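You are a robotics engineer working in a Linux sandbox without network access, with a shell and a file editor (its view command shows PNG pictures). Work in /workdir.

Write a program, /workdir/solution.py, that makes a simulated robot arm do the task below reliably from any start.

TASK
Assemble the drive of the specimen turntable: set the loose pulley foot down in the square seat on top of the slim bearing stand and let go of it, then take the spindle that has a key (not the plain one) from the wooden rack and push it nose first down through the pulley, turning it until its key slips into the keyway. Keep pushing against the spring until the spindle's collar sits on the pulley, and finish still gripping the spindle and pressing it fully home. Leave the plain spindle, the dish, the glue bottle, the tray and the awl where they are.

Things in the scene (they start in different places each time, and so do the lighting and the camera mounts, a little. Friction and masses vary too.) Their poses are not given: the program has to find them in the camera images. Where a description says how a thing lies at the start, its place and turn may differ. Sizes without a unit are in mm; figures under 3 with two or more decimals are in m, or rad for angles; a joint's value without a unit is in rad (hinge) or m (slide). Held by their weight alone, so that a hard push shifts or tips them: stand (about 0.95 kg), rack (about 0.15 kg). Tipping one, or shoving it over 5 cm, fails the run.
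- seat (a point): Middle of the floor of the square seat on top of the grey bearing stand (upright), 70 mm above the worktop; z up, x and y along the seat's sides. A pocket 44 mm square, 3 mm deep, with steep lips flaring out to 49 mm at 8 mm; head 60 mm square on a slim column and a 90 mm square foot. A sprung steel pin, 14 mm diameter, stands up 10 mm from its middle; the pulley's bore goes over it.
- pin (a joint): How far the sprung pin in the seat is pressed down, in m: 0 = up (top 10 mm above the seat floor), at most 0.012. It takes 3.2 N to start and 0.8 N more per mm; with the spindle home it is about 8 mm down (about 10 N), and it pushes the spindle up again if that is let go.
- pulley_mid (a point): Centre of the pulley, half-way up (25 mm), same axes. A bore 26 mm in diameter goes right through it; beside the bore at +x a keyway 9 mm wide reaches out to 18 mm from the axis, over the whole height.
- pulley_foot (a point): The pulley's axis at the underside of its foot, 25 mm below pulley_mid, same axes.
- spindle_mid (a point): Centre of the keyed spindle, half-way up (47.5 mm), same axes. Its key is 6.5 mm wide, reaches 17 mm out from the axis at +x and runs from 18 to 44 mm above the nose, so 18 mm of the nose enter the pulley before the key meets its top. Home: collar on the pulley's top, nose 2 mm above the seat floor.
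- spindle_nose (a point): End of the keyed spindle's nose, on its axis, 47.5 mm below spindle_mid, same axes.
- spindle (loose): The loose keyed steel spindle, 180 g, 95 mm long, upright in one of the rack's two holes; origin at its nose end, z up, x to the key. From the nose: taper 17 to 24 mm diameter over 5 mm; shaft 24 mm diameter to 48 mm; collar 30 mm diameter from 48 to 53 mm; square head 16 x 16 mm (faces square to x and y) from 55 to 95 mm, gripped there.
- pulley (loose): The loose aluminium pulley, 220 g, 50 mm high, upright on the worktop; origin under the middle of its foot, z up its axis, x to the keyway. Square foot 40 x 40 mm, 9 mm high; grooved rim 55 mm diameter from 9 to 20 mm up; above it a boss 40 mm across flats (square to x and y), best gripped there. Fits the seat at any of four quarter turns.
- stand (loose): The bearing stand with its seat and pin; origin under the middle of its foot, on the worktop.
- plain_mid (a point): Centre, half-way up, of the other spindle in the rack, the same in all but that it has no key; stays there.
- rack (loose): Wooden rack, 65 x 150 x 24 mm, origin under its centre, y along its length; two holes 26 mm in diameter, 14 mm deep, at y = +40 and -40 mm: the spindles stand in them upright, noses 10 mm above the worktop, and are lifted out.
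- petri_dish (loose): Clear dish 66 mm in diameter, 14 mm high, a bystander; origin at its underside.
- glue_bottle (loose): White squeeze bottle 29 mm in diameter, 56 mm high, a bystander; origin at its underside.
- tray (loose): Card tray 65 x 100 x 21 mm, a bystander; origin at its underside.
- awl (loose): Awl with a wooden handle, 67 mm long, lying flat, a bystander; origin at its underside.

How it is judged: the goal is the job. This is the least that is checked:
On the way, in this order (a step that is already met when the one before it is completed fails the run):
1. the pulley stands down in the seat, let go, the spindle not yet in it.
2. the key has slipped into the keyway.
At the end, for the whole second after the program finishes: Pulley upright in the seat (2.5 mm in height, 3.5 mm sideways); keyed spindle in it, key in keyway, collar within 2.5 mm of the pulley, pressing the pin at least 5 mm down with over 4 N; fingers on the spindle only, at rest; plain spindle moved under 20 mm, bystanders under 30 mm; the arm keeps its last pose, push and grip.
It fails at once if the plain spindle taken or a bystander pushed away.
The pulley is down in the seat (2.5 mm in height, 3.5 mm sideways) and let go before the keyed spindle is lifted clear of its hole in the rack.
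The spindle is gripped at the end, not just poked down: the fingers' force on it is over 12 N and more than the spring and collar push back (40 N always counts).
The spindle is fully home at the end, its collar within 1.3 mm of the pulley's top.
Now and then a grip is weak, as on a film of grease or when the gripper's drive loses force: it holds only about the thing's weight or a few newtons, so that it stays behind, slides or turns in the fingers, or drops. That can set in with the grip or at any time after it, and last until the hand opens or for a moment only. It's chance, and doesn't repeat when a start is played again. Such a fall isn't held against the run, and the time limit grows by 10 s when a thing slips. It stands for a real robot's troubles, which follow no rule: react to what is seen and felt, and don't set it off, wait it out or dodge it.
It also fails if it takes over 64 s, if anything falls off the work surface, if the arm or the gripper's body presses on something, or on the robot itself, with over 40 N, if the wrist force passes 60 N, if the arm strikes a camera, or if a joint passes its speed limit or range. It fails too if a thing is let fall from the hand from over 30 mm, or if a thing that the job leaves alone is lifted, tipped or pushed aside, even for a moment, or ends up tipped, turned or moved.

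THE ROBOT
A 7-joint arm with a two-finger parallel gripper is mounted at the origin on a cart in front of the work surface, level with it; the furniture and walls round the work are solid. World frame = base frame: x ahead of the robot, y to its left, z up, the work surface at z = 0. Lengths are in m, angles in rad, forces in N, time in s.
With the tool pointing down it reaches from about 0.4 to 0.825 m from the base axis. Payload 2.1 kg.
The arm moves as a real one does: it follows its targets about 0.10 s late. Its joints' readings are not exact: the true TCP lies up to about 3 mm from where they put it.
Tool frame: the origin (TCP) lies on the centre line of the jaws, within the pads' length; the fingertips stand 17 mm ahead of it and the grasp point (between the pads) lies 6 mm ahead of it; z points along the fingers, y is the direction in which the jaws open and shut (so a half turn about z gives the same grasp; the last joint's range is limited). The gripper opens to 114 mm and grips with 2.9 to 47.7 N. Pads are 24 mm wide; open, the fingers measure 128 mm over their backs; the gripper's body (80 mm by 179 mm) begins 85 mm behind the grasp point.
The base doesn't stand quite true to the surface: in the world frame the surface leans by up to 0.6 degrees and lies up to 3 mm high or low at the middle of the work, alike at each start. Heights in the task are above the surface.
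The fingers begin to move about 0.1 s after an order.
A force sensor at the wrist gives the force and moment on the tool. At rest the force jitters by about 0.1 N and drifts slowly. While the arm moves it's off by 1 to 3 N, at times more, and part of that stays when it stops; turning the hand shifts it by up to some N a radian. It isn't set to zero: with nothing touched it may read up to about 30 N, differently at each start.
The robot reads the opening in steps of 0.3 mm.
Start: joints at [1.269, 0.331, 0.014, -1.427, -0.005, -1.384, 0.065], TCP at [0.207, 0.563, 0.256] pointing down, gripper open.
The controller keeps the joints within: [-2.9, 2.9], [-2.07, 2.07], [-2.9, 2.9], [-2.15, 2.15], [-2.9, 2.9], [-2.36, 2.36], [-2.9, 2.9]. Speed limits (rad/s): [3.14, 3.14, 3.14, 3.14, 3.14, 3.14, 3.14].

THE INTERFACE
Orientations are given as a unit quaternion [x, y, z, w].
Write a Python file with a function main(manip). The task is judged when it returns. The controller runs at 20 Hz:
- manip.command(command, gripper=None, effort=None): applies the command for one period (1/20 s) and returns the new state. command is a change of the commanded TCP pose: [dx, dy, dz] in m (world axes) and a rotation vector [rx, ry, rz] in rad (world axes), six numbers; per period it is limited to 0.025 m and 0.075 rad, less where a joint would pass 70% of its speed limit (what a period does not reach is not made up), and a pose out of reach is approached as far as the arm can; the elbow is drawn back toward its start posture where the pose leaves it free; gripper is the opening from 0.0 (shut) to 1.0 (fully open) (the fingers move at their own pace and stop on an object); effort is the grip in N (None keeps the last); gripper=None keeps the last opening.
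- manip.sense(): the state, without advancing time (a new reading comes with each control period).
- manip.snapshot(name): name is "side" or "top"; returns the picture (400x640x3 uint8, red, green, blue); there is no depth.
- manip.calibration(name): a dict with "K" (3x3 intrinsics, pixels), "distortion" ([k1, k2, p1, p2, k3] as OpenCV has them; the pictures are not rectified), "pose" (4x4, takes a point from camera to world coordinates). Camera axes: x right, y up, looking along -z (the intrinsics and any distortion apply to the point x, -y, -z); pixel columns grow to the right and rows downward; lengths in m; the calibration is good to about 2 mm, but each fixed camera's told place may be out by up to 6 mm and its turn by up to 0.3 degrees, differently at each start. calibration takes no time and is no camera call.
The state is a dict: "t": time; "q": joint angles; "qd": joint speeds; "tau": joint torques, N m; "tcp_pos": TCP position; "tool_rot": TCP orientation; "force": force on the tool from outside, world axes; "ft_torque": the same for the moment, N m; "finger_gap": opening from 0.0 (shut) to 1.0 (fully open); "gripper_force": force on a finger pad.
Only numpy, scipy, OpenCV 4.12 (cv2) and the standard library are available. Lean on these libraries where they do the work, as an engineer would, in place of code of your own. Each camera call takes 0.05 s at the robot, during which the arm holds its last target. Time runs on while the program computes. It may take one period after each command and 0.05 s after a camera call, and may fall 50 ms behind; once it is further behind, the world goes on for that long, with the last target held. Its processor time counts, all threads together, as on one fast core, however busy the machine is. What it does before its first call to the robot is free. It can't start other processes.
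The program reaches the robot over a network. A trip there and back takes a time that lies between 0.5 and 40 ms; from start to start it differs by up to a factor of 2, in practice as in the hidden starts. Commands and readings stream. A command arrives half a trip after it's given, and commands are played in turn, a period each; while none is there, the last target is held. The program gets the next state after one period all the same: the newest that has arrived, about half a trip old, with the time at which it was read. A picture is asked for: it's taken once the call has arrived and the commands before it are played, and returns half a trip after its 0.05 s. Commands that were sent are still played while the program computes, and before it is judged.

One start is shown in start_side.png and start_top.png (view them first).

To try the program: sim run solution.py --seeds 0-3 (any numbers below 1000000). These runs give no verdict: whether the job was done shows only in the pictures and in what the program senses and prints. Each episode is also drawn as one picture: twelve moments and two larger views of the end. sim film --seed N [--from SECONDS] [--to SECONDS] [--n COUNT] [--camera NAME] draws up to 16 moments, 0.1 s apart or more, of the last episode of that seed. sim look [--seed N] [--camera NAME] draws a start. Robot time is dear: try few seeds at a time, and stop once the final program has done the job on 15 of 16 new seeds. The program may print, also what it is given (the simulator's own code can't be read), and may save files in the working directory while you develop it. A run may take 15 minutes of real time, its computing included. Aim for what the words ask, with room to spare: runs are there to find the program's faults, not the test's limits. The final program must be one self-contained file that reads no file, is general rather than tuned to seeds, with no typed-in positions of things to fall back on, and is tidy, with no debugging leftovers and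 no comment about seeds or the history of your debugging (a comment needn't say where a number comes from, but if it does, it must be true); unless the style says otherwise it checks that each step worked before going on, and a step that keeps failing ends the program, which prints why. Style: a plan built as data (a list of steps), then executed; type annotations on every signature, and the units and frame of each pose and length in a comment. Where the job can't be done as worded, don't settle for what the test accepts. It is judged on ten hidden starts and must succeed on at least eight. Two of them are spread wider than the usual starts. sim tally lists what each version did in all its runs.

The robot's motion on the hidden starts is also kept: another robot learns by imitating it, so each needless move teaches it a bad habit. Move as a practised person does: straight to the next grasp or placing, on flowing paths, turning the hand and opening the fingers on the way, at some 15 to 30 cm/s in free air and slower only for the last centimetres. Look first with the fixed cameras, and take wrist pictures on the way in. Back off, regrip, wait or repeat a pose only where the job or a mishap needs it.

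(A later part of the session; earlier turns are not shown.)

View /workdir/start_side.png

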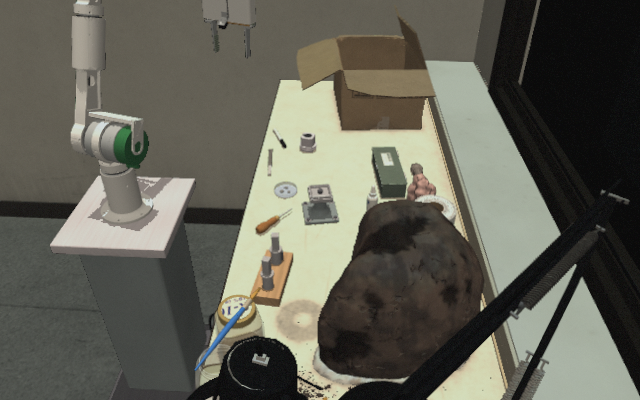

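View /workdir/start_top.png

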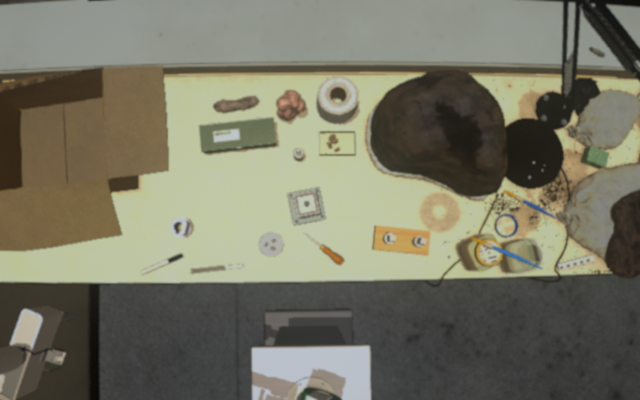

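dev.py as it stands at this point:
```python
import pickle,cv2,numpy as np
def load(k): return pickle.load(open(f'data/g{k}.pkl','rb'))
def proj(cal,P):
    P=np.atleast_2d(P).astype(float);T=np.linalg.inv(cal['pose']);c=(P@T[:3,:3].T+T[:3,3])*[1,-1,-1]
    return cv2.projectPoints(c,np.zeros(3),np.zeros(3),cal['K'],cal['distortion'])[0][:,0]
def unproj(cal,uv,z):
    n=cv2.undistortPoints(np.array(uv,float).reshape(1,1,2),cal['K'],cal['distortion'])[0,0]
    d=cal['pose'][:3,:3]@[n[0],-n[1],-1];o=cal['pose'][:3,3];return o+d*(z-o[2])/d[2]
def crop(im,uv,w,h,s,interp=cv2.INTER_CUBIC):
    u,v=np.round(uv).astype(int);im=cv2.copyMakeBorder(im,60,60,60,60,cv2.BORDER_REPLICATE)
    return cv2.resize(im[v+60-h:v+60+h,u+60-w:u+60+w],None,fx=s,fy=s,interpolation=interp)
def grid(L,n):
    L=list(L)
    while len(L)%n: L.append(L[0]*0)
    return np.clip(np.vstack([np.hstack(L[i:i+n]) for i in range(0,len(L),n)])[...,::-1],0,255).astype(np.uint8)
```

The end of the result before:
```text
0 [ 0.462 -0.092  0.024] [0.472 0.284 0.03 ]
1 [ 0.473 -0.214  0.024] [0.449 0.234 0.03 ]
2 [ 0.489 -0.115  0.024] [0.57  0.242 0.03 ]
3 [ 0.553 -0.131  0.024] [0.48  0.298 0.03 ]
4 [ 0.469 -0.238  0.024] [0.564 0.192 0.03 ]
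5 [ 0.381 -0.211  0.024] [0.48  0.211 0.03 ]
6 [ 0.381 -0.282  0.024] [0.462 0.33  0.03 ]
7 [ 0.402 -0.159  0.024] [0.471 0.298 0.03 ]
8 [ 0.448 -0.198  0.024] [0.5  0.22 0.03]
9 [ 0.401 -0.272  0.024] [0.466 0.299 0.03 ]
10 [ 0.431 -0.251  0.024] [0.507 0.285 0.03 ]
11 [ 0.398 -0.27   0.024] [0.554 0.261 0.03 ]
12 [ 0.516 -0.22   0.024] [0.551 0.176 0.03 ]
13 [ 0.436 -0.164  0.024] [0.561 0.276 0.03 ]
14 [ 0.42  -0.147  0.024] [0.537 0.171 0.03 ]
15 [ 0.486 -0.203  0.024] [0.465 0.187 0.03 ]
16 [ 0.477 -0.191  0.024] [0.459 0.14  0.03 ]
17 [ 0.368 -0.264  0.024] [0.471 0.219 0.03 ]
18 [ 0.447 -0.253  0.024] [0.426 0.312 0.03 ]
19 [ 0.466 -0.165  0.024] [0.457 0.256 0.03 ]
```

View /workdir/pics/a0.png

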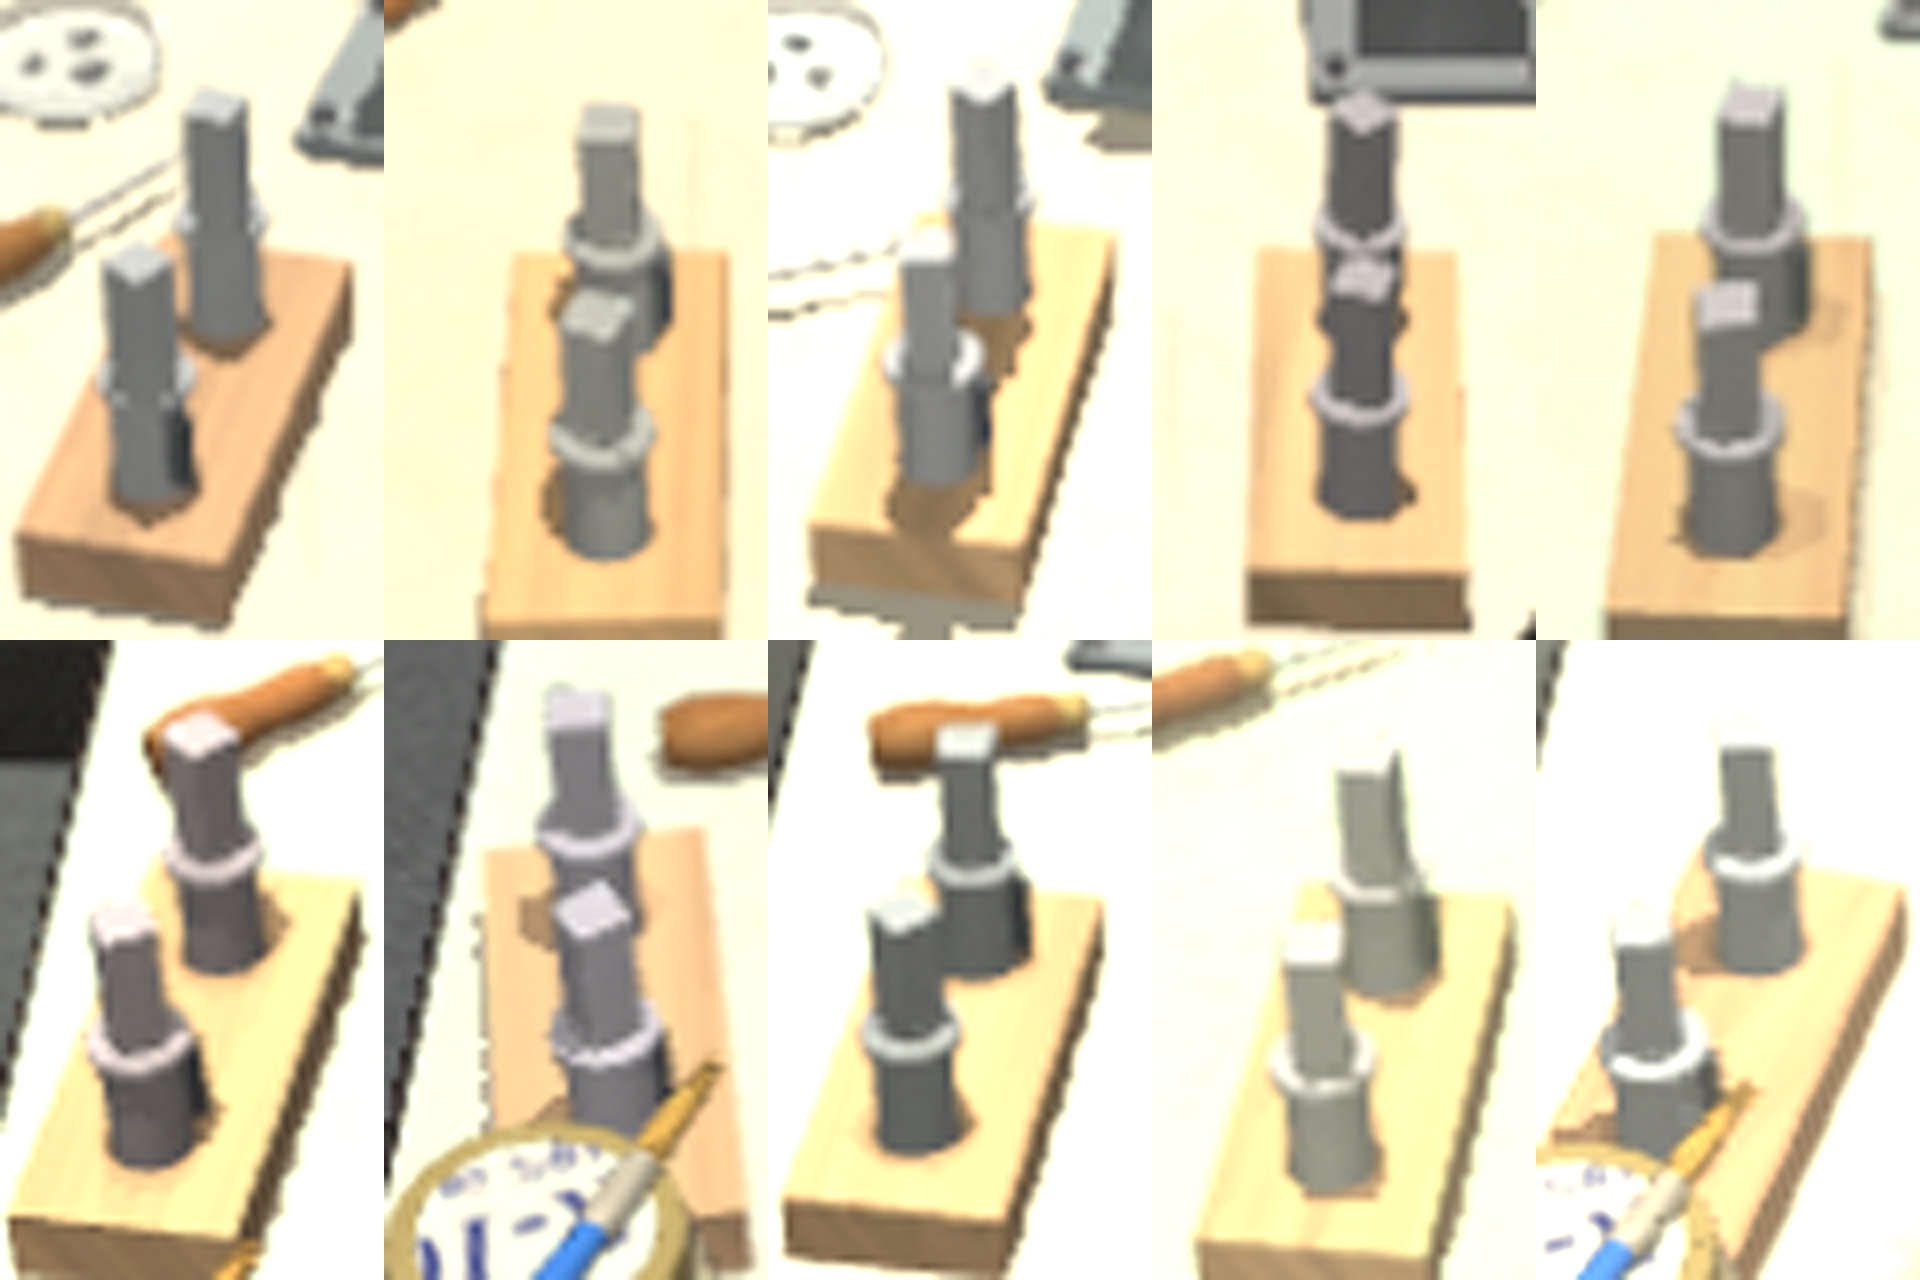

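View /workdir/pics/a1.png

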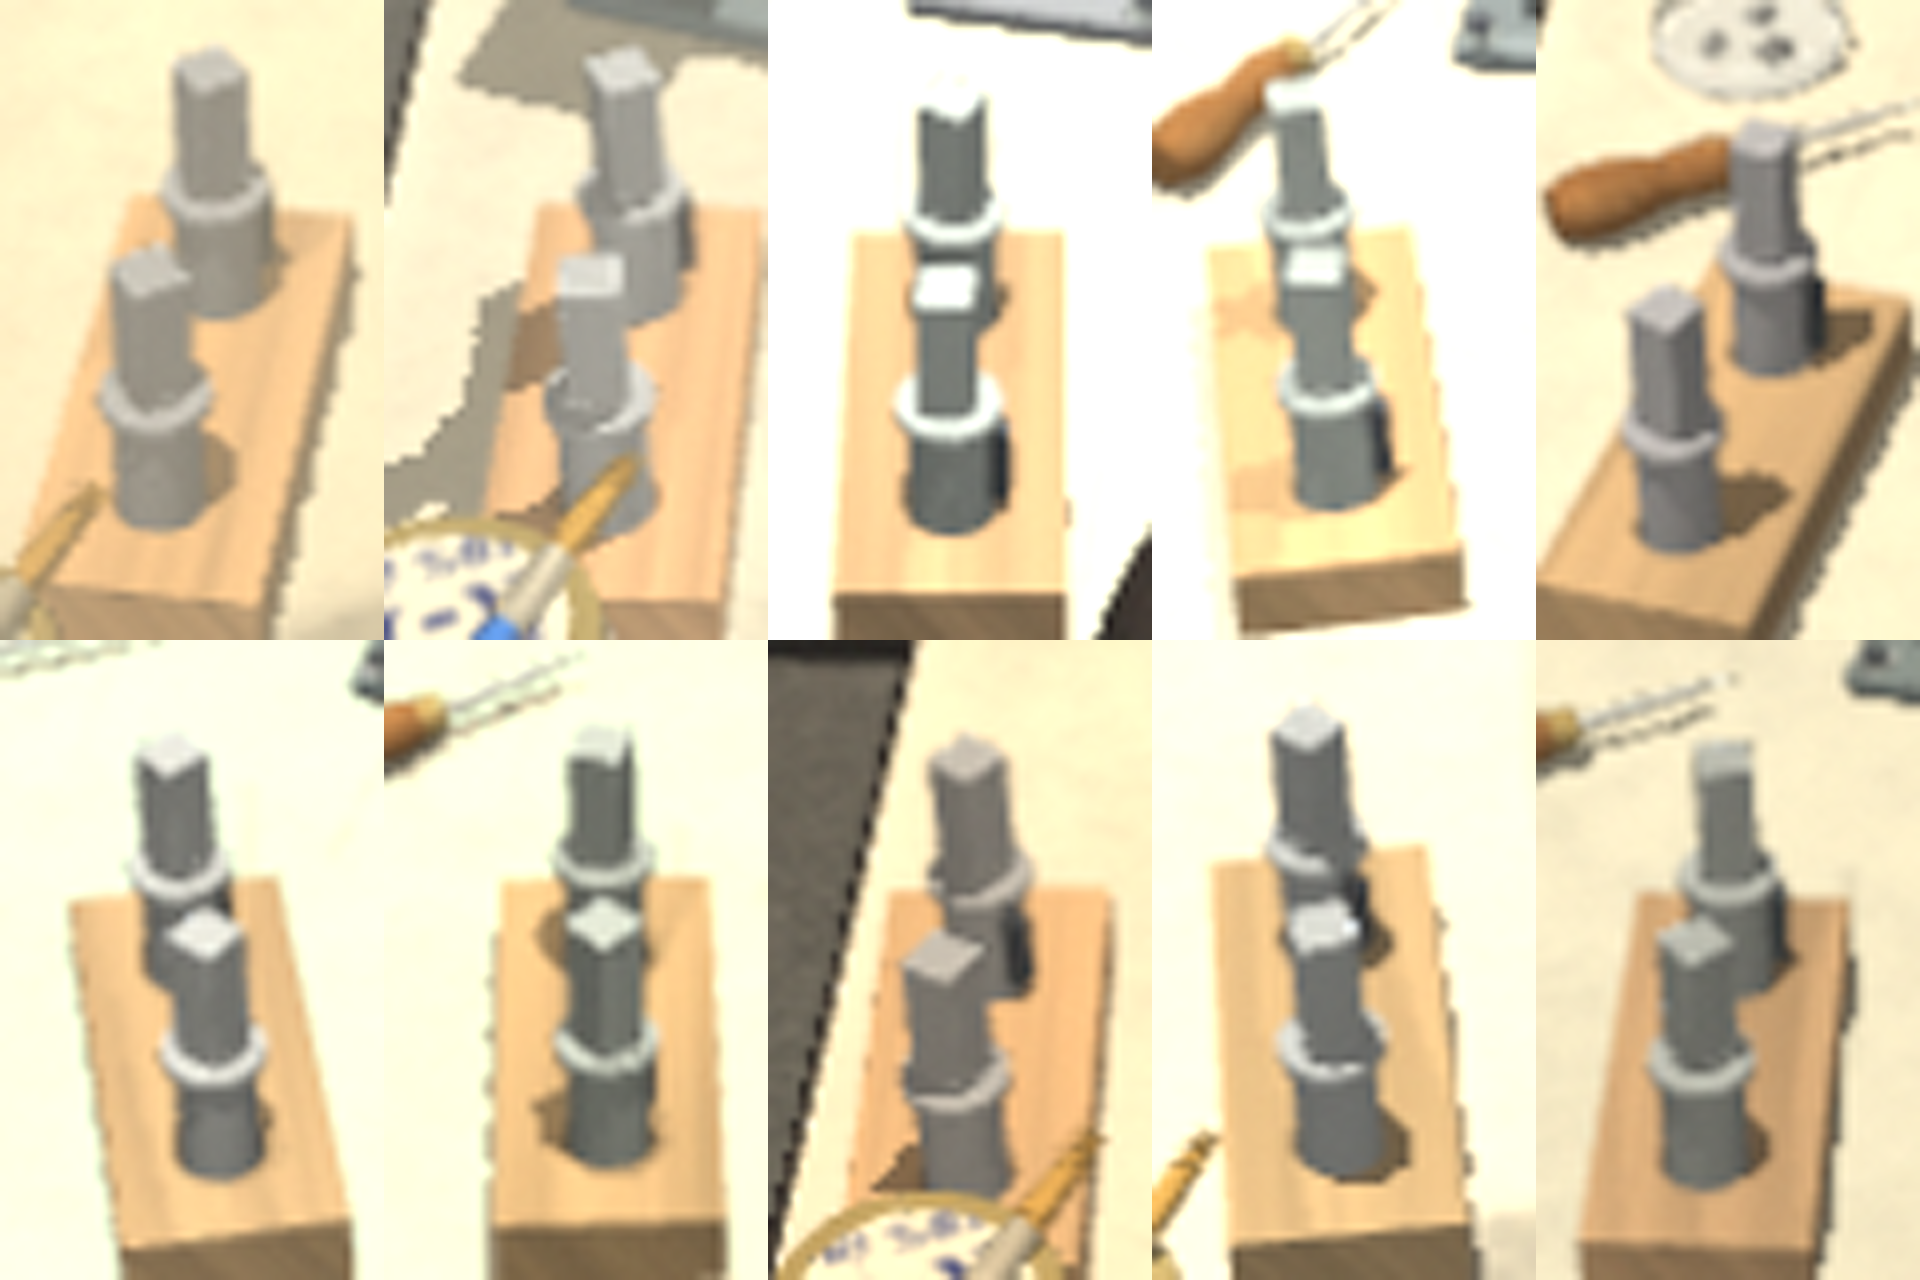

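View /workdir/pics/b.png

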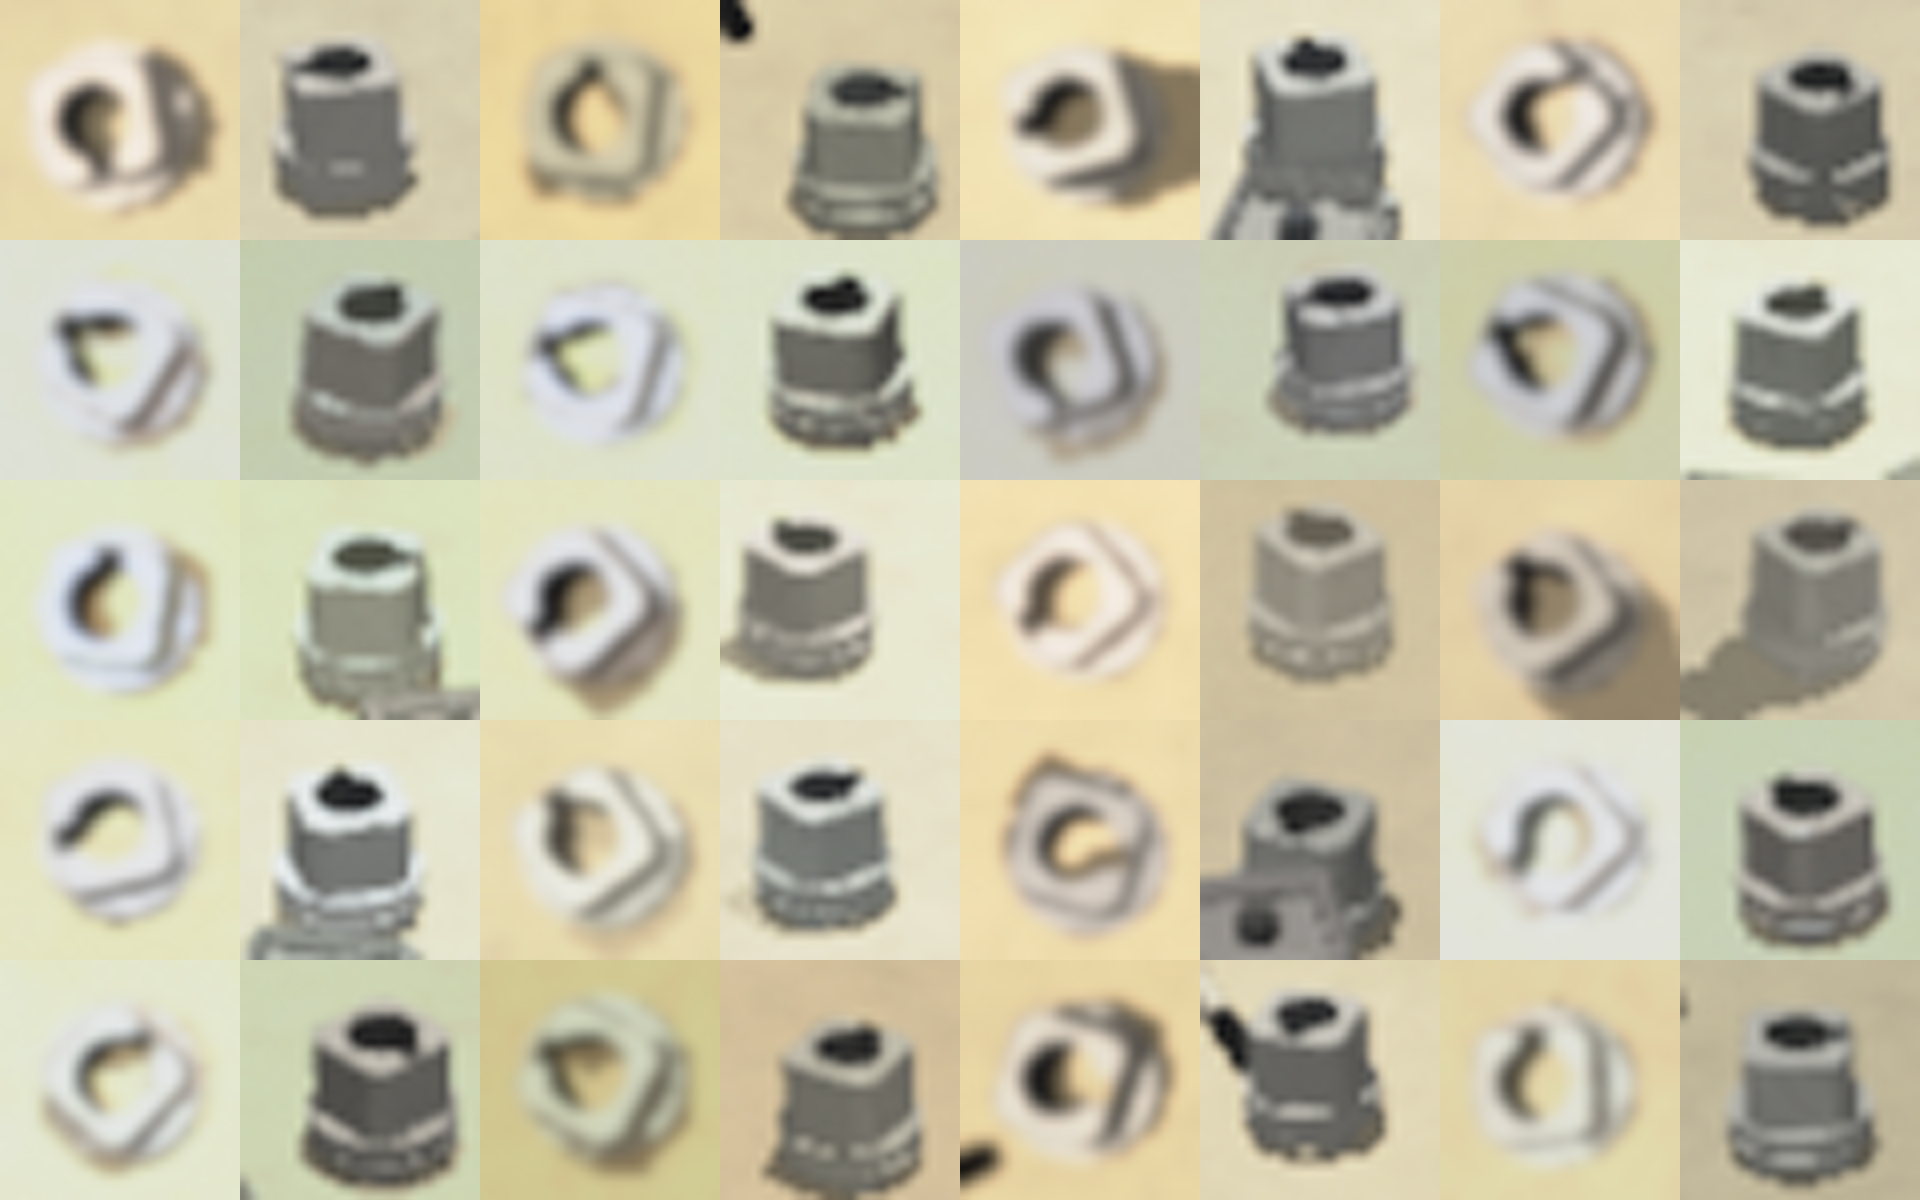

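```bash
cd /workdir; mkdir -p logs; cat > probe.py <<'E'
import numpy as np, pickle
from scipy.spatial.transform import Rotation as R
def main(m):
    s=m.sense(); L=[]; P=[]
    st={'p':s['tcp_pos'].copy(),'r':R.from_quat(s['tool_rot'])}
    def step(p,r,g=None):
        s=m.command(np.r_[p-st['p'],(r*st['r'].inv()).as_rotvec()],g); st['p']=p; st['r']=r
        L.append(dict(s,cp=p.copy(),cr=r.as_quat())); return s
    def go(p,yaw,g=None,v=.25):
        p=np.array(p);r=R.from_euler('z',yaw)*R.from_euler('x',np.pi);p0=st['p'];r0=st['r'];w=(r*r0.inv()).as_rotvec()
        n=int(max(np.linalg.norm(p-p0)/v*1.5,np.linalg.norm(w)/1.3*1.5,.4)*20)
        for i in range(1,n+1):
            u=i/n;u=u*u*(3-2*u);step(p0+(p-p0)*u,R.from_rotvec(w*u)*r0,g)
    def hold(n):
        for _ in range(n): s=step(st['p'],st['r'])
        return s
    def pic():
        hold(7);P.append(dict(state=m.sense(),side=m.snapshot('side'),top=m.snapshot('top')))
    def touch(x,y):
        go([x,y,.028],0,0.);s=hold(6);f0=s['force']
        for i in range(80):
            s=step(st['p']-[0,0,.0003],st['r'])
            if s['force'][2]-f0[2]>6:break
        s=hold(5);print(x,y,st['p'],s['tcp_pos'],s['force']-f0)
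        go([x,y,.13],0)
    pic()
    go([.47,.28,.13],np.pi/2,.65);pic()
    go([.47,.28,.13],np.pi/4);pic()
    go([.47,.28,.13],0);pic()
    go([.55,.19,.06],0,0.);pic()
    touch(.55,.19)
    go([.45,.17,.06],0);touch(.44,.17)
    go([.54,.05,.15],np.pi/2,.35);pic()
    go([.39,0,.2],np.pi/2,.35);pic()
    go([.45,-.24,.15],np.pi/4,.35);pic()
    go([.45,-.24,.06],0,0.);touch(.45,-.24)
    pickle.dump(dict(L=L,P=P,cal={n:m.calibration(n) for n in('side','top')}),open('logs/probe.pkl','wb'))
E
sim run probe.py --seeds 0
cat > m3.py <<'E'
from dev import *
d=pickle.load(open('logs/probe.pkl','rb'))
A=[]
for p in d['P']:
    t=p['state']['tcp_pos']
    A.append(np.hstack([crop(p[n],np.clip(proj(d['cal'][n],t+[0,0,.06])[0],0,639),58,58,4) for n in('side','top')]))
cv2.imwrite('pics/c.png',grid(A,2))
np.set_printoptions(precision=4,suppress=True,linewidth=200)
for s in d['L'][5:90:2]: print(round(s['t'],3),s['cp'],(s['tcp_pos']-s['cp'])*1000,s['force'].round(1),round(s['finger_gap'],3))
for p in d['P']: print(p['state']['tcp_pos'],p['state']['q'],p['state']['force'],p['state']['tool_rot'])
E
python m3.py
```

View /workdir/pics/c.png

```text
seed 0: ran (27.83 s)
  peaks (forces smoothed over 0.04 s; joint_speed as a share of its limit): {'wrist_N': 13.99, 'joint_speed': 0.49}
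  printed:
    0.55 0.19 [0.55   0.19   0.0139] [0.55271444 0.18951602 0.0206732 ] [-1.44769817  0.12552543 10.42174807]
    0.44 0.17 [0.44   0.17   0.0142] [0.44255938 0.16943852 0.02033029] [-0.30701878  0.09695262  8.12575625]
    0.45 -0.24 [ 0.45   -0.24    0.0127] [ 0.45263298 -0.24057859  0.01894418] [-1.07432924  1.78308342 13.31123944]
seed 0 drawn, picture: /workdir/pics/film_21_0.png
1 run
0.3 [0.2048 0.5636 0.2509] [-0.0047 -0.0322 -0.0307] [  3.9   7.6 -13.3] 1.0
0.5 [0.2051 0.5633 0.2507] [-0.3491  0.3387  0.1247] [  4.    7.5 -13.4] 1.0
0.6 [0.2077 0.5604 0.2495] [-2.8055  3.1218  1.3472] [  3.7   7.7 -13.5] 0.975
0.7 [0.2128 0.555  0.2472] [-6.4972  6.5425  3.3937] [  2.4   8.4 -13.3] 0.872
0.8 [0.22   0.5473 0.2439] [-6.5555  7.7964  5.4967] [  3.1   8.5 -13.9] 0.753
0.9 [0.2292 0.5374 0.2397] [-6.6548  8.8595  7.2369] [  3.    7.4 -13.6] 0.665
1.0 [0.2402 0.5258 0.2348] [-7.5656 10.2031  8.3708] [  3.9   8.4 -14.2] 0.652
1.1 [0.2526 0.5125 0.2291] [-8.7487 11.5783  9.1049] [  3.6   8.1 -13.7] 0.65
1.2 [0.2663 0.4978 0.2229] [-9.7732 12.7637  9.6967] [  4.6   9.5 -13.8] 0.65
1.3 [0.281  0.4821 0.2161] [-10.6195  13.7396  10.1822] [  1.4   7.9 -13.6] 0.65
1.4 [0.2965 0.4655 0.2091] [-11.2763  14.4954  10.5631] [  3.1  10.3 -14. ] 0.65
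1.5 [0.3126 0.4483 0.2017] [-11.7374  15.0283  10.8419] [  3.5   9.7 -13.3] 0.65
1.6 [0.3291 0.4307 0.1942] [-12.0076  15.3416  11.0212] [  2.9   9.7 -12.7] 0.65
1.7 [0.3457 0.4129 0.1867] [-12.0802  15.4275  11.0947] [  2.5   8.3 -13.4] 0.65
1.8 [0.3621 0.3954 0.1792] [-12.0094  15.2687  11.3826] [  1.2   9.  -13.9] 0.65
1.9 [0.3782 0.3781 0.1718] [-11.6047  14.9729  12.7177] [  2.9   7.6 -13. ] 0.65
2.0 [0.3938 0.3615 0.1648] [-10.9789  14.4483  13.1209] [  2.2   7.9 -12.9] 0.65
2.1 [0.4085 0.3458 0.158 ] [-10.1587  13.5604  12.9274] [  1.5   8.2 -12. ] 0.65
2.2 [0.4222 0.3311 0.1518] [-8.8964 12.1456 12.5357] [ -0.    7.5 -13. ] 0.65
2.3 [0.4346 0.3179 0.1461] [-7.0667  9.9331 12.0394] [  1.9   9.2 -12.1] 0.65
2.4 [0.4455 0.3062 0.1412] [-5.9376  8.6494 11.4225] [  1.5   7.8 -14.3] 0.65
2.5 [0.4547 0.2963 0.137 ] [-4.4315  6.9172 10.7089] [  0.8   7.8 -13.8] 0.65
2.6 [0.462  0.2886 0.1337] [-2.9694  4.7566  9.6634] [  0.8   7.  -13.5] 0.65
2.7 [0.467  0.2832 0.1314] [-1.2849  1.8722  8.3098] [  1.1   8.7 -14.2] 0.65
2.8 [0.4697 0.2804 0.1302] [ 0.5154 -1.1512  6.4372] [  2.    7.7 -14.2] 0.65
2.9 [0.47 0.28 0.13] [ 1.8543 -2.608   4.7592] [  1.6   7.5 -13.2] 0.65
3.0 [0.47 0.28 0.13] [ 1.7673 -1.7874  4.2056] [  1.    7.4 -13.1] 0.65
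3.1 [0.47 0.28 0.13] [ 1.6445 -1.0266  4.0645] [  1.6   8.5 -13.3] 0.65
3.2 [0.47 0.28 0.13] [ 1.7782 -0.4367  4.0995] [  1.2   7.7 -13.3] 0.65
3.408 [0.47 0.28 0.13] [ 2.141  -0.2611  4.1716] [  0.6   7.6 -13.1] 0.65
3.508 [0.47 0.28 0.13] [ 2.3905 -0.1442  4.4352] [  1.9   8.5 -14. ] 0.65
3.608 [0.47 0.28 0.13] [ 2.6593 -0.2839  4.7795] [  1.8   8.4 -15. ] 0.65
3.708 [0.47 0.28 0.13] [ 2.7805 -0.4017  4.8219] [  2.8   7.  -13.2] 0.65
3.808 [0.47 0.28 0.13] [ 2.8867 -0.3972  4.8189] [  4.5   7.5 -13.9] 0.65
3.908 [0.47 0.28 0.13] [ 3.0151 -0.3151  4.8063] [  5.8   7.8 -14. ] 0.65
4.008 [0.47 0.28 0.13] [ 3.0966 -0.2266  4.7937] [  5.8   8.2 -13.4] 0.65
4.108 [0.47 0.28 0.13] [ 3.06   -0.1857  4.7744] [  7.3   6.5 -12.8] 0.65
4.208 [0.47 0.28 0.13] [ 2.9529 -0.0027  4.7639] [  7.8   6.4 -13. ] 0.65
4.308 [0.47 0.28 0.13] [2.7045 0.2606 4.7611] [  7.5   6.4 -13.8] 0.65
4.408 [0.47 0.28 0.13] [2.7035 0.5439 4.5955] [  7.1   6.7 -13.6] 0.65
4.508 [0.47 0.28 0.13] [3.0103 0.6498 4.3278] [  7.4   6.3 -13.6] 0.65
4.708 [0.47 0.28 0.13] [3.6567 0.6183 4.5964] [  7.2   6.3 -13.1] 0.65
4.808 [0.47 0.28 0.13] [3.3082 0.1528 4.6567] [  7.1   5.8 -13.5] 0.65
[0.2048 0.5636 0.2509] [ 1.268   0.3347  0.0173 -1.4315 -0.0001 -1.3803  0.0656] [  4.0317   7.9291 -13.1269] [ 0.82    0.5724 -0.0036 -0.0007]
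[0.4718 0.2796 0.1341] [ 0.6948  0.3303 -0.1156 -1.7221  0.0444 -1.0856 -1.0067] [  1.1652   7.673  -13.3312] [ 0.7068  0.7074  0.0031 -0.0003]
[0.4732 0.2807 0.1342] [ 0.758   0.3486 -0.1906 -1.7061  0.0679 -1.0873 -0.2362] [  7.536    6.7468 -13.5767] [0.9242 0.3819 0.0036 0.0017]
[0.4721 0.2792 0.1339] [ 0.7983  0.3613 -0.2416 -1.697   0.0868 -1.0948  0.5329] [ 10.8981   1.0116 -13.2683] [ 1.     -0.0005  0.0019  0.0033]
[0.5526 0.1906 0.0643] [ 0.5306  0.4891 -0.1744 -1.6804  0.0905 -0.9775  0.3237] [ 10.7141   1.6503 -12.4434] [1.     0.0011 0.0025 0.0025]
[0.5424 0.0493 0.1546] [ 0.1452  0.2814  0.013  -1.7281  0.001  -1.1261 -1.4139] [  1.0233   8.422  -12.8528] [ 0.707   0.7072  0.0037 -0.0001]
[ 0.3922 -0.0007  0.2047] [ 0.1756 -0.0589 -0.0829 -1.9904  0.0002 -1.2057 -1.4751] [  0.8086   7.7926 -13.7795] [ 0.7081  0.7061  0.0032 -0.0006]
[ 0.4539 -0.2403  0.154 ] [-0.2097  0.2686 -0.2449 -1.7665  0.0753 -1.1088 -1.2645] [  7.201    6.6187 -13.3114] [0.9239 0.3826 0.0033 0.0014]
```

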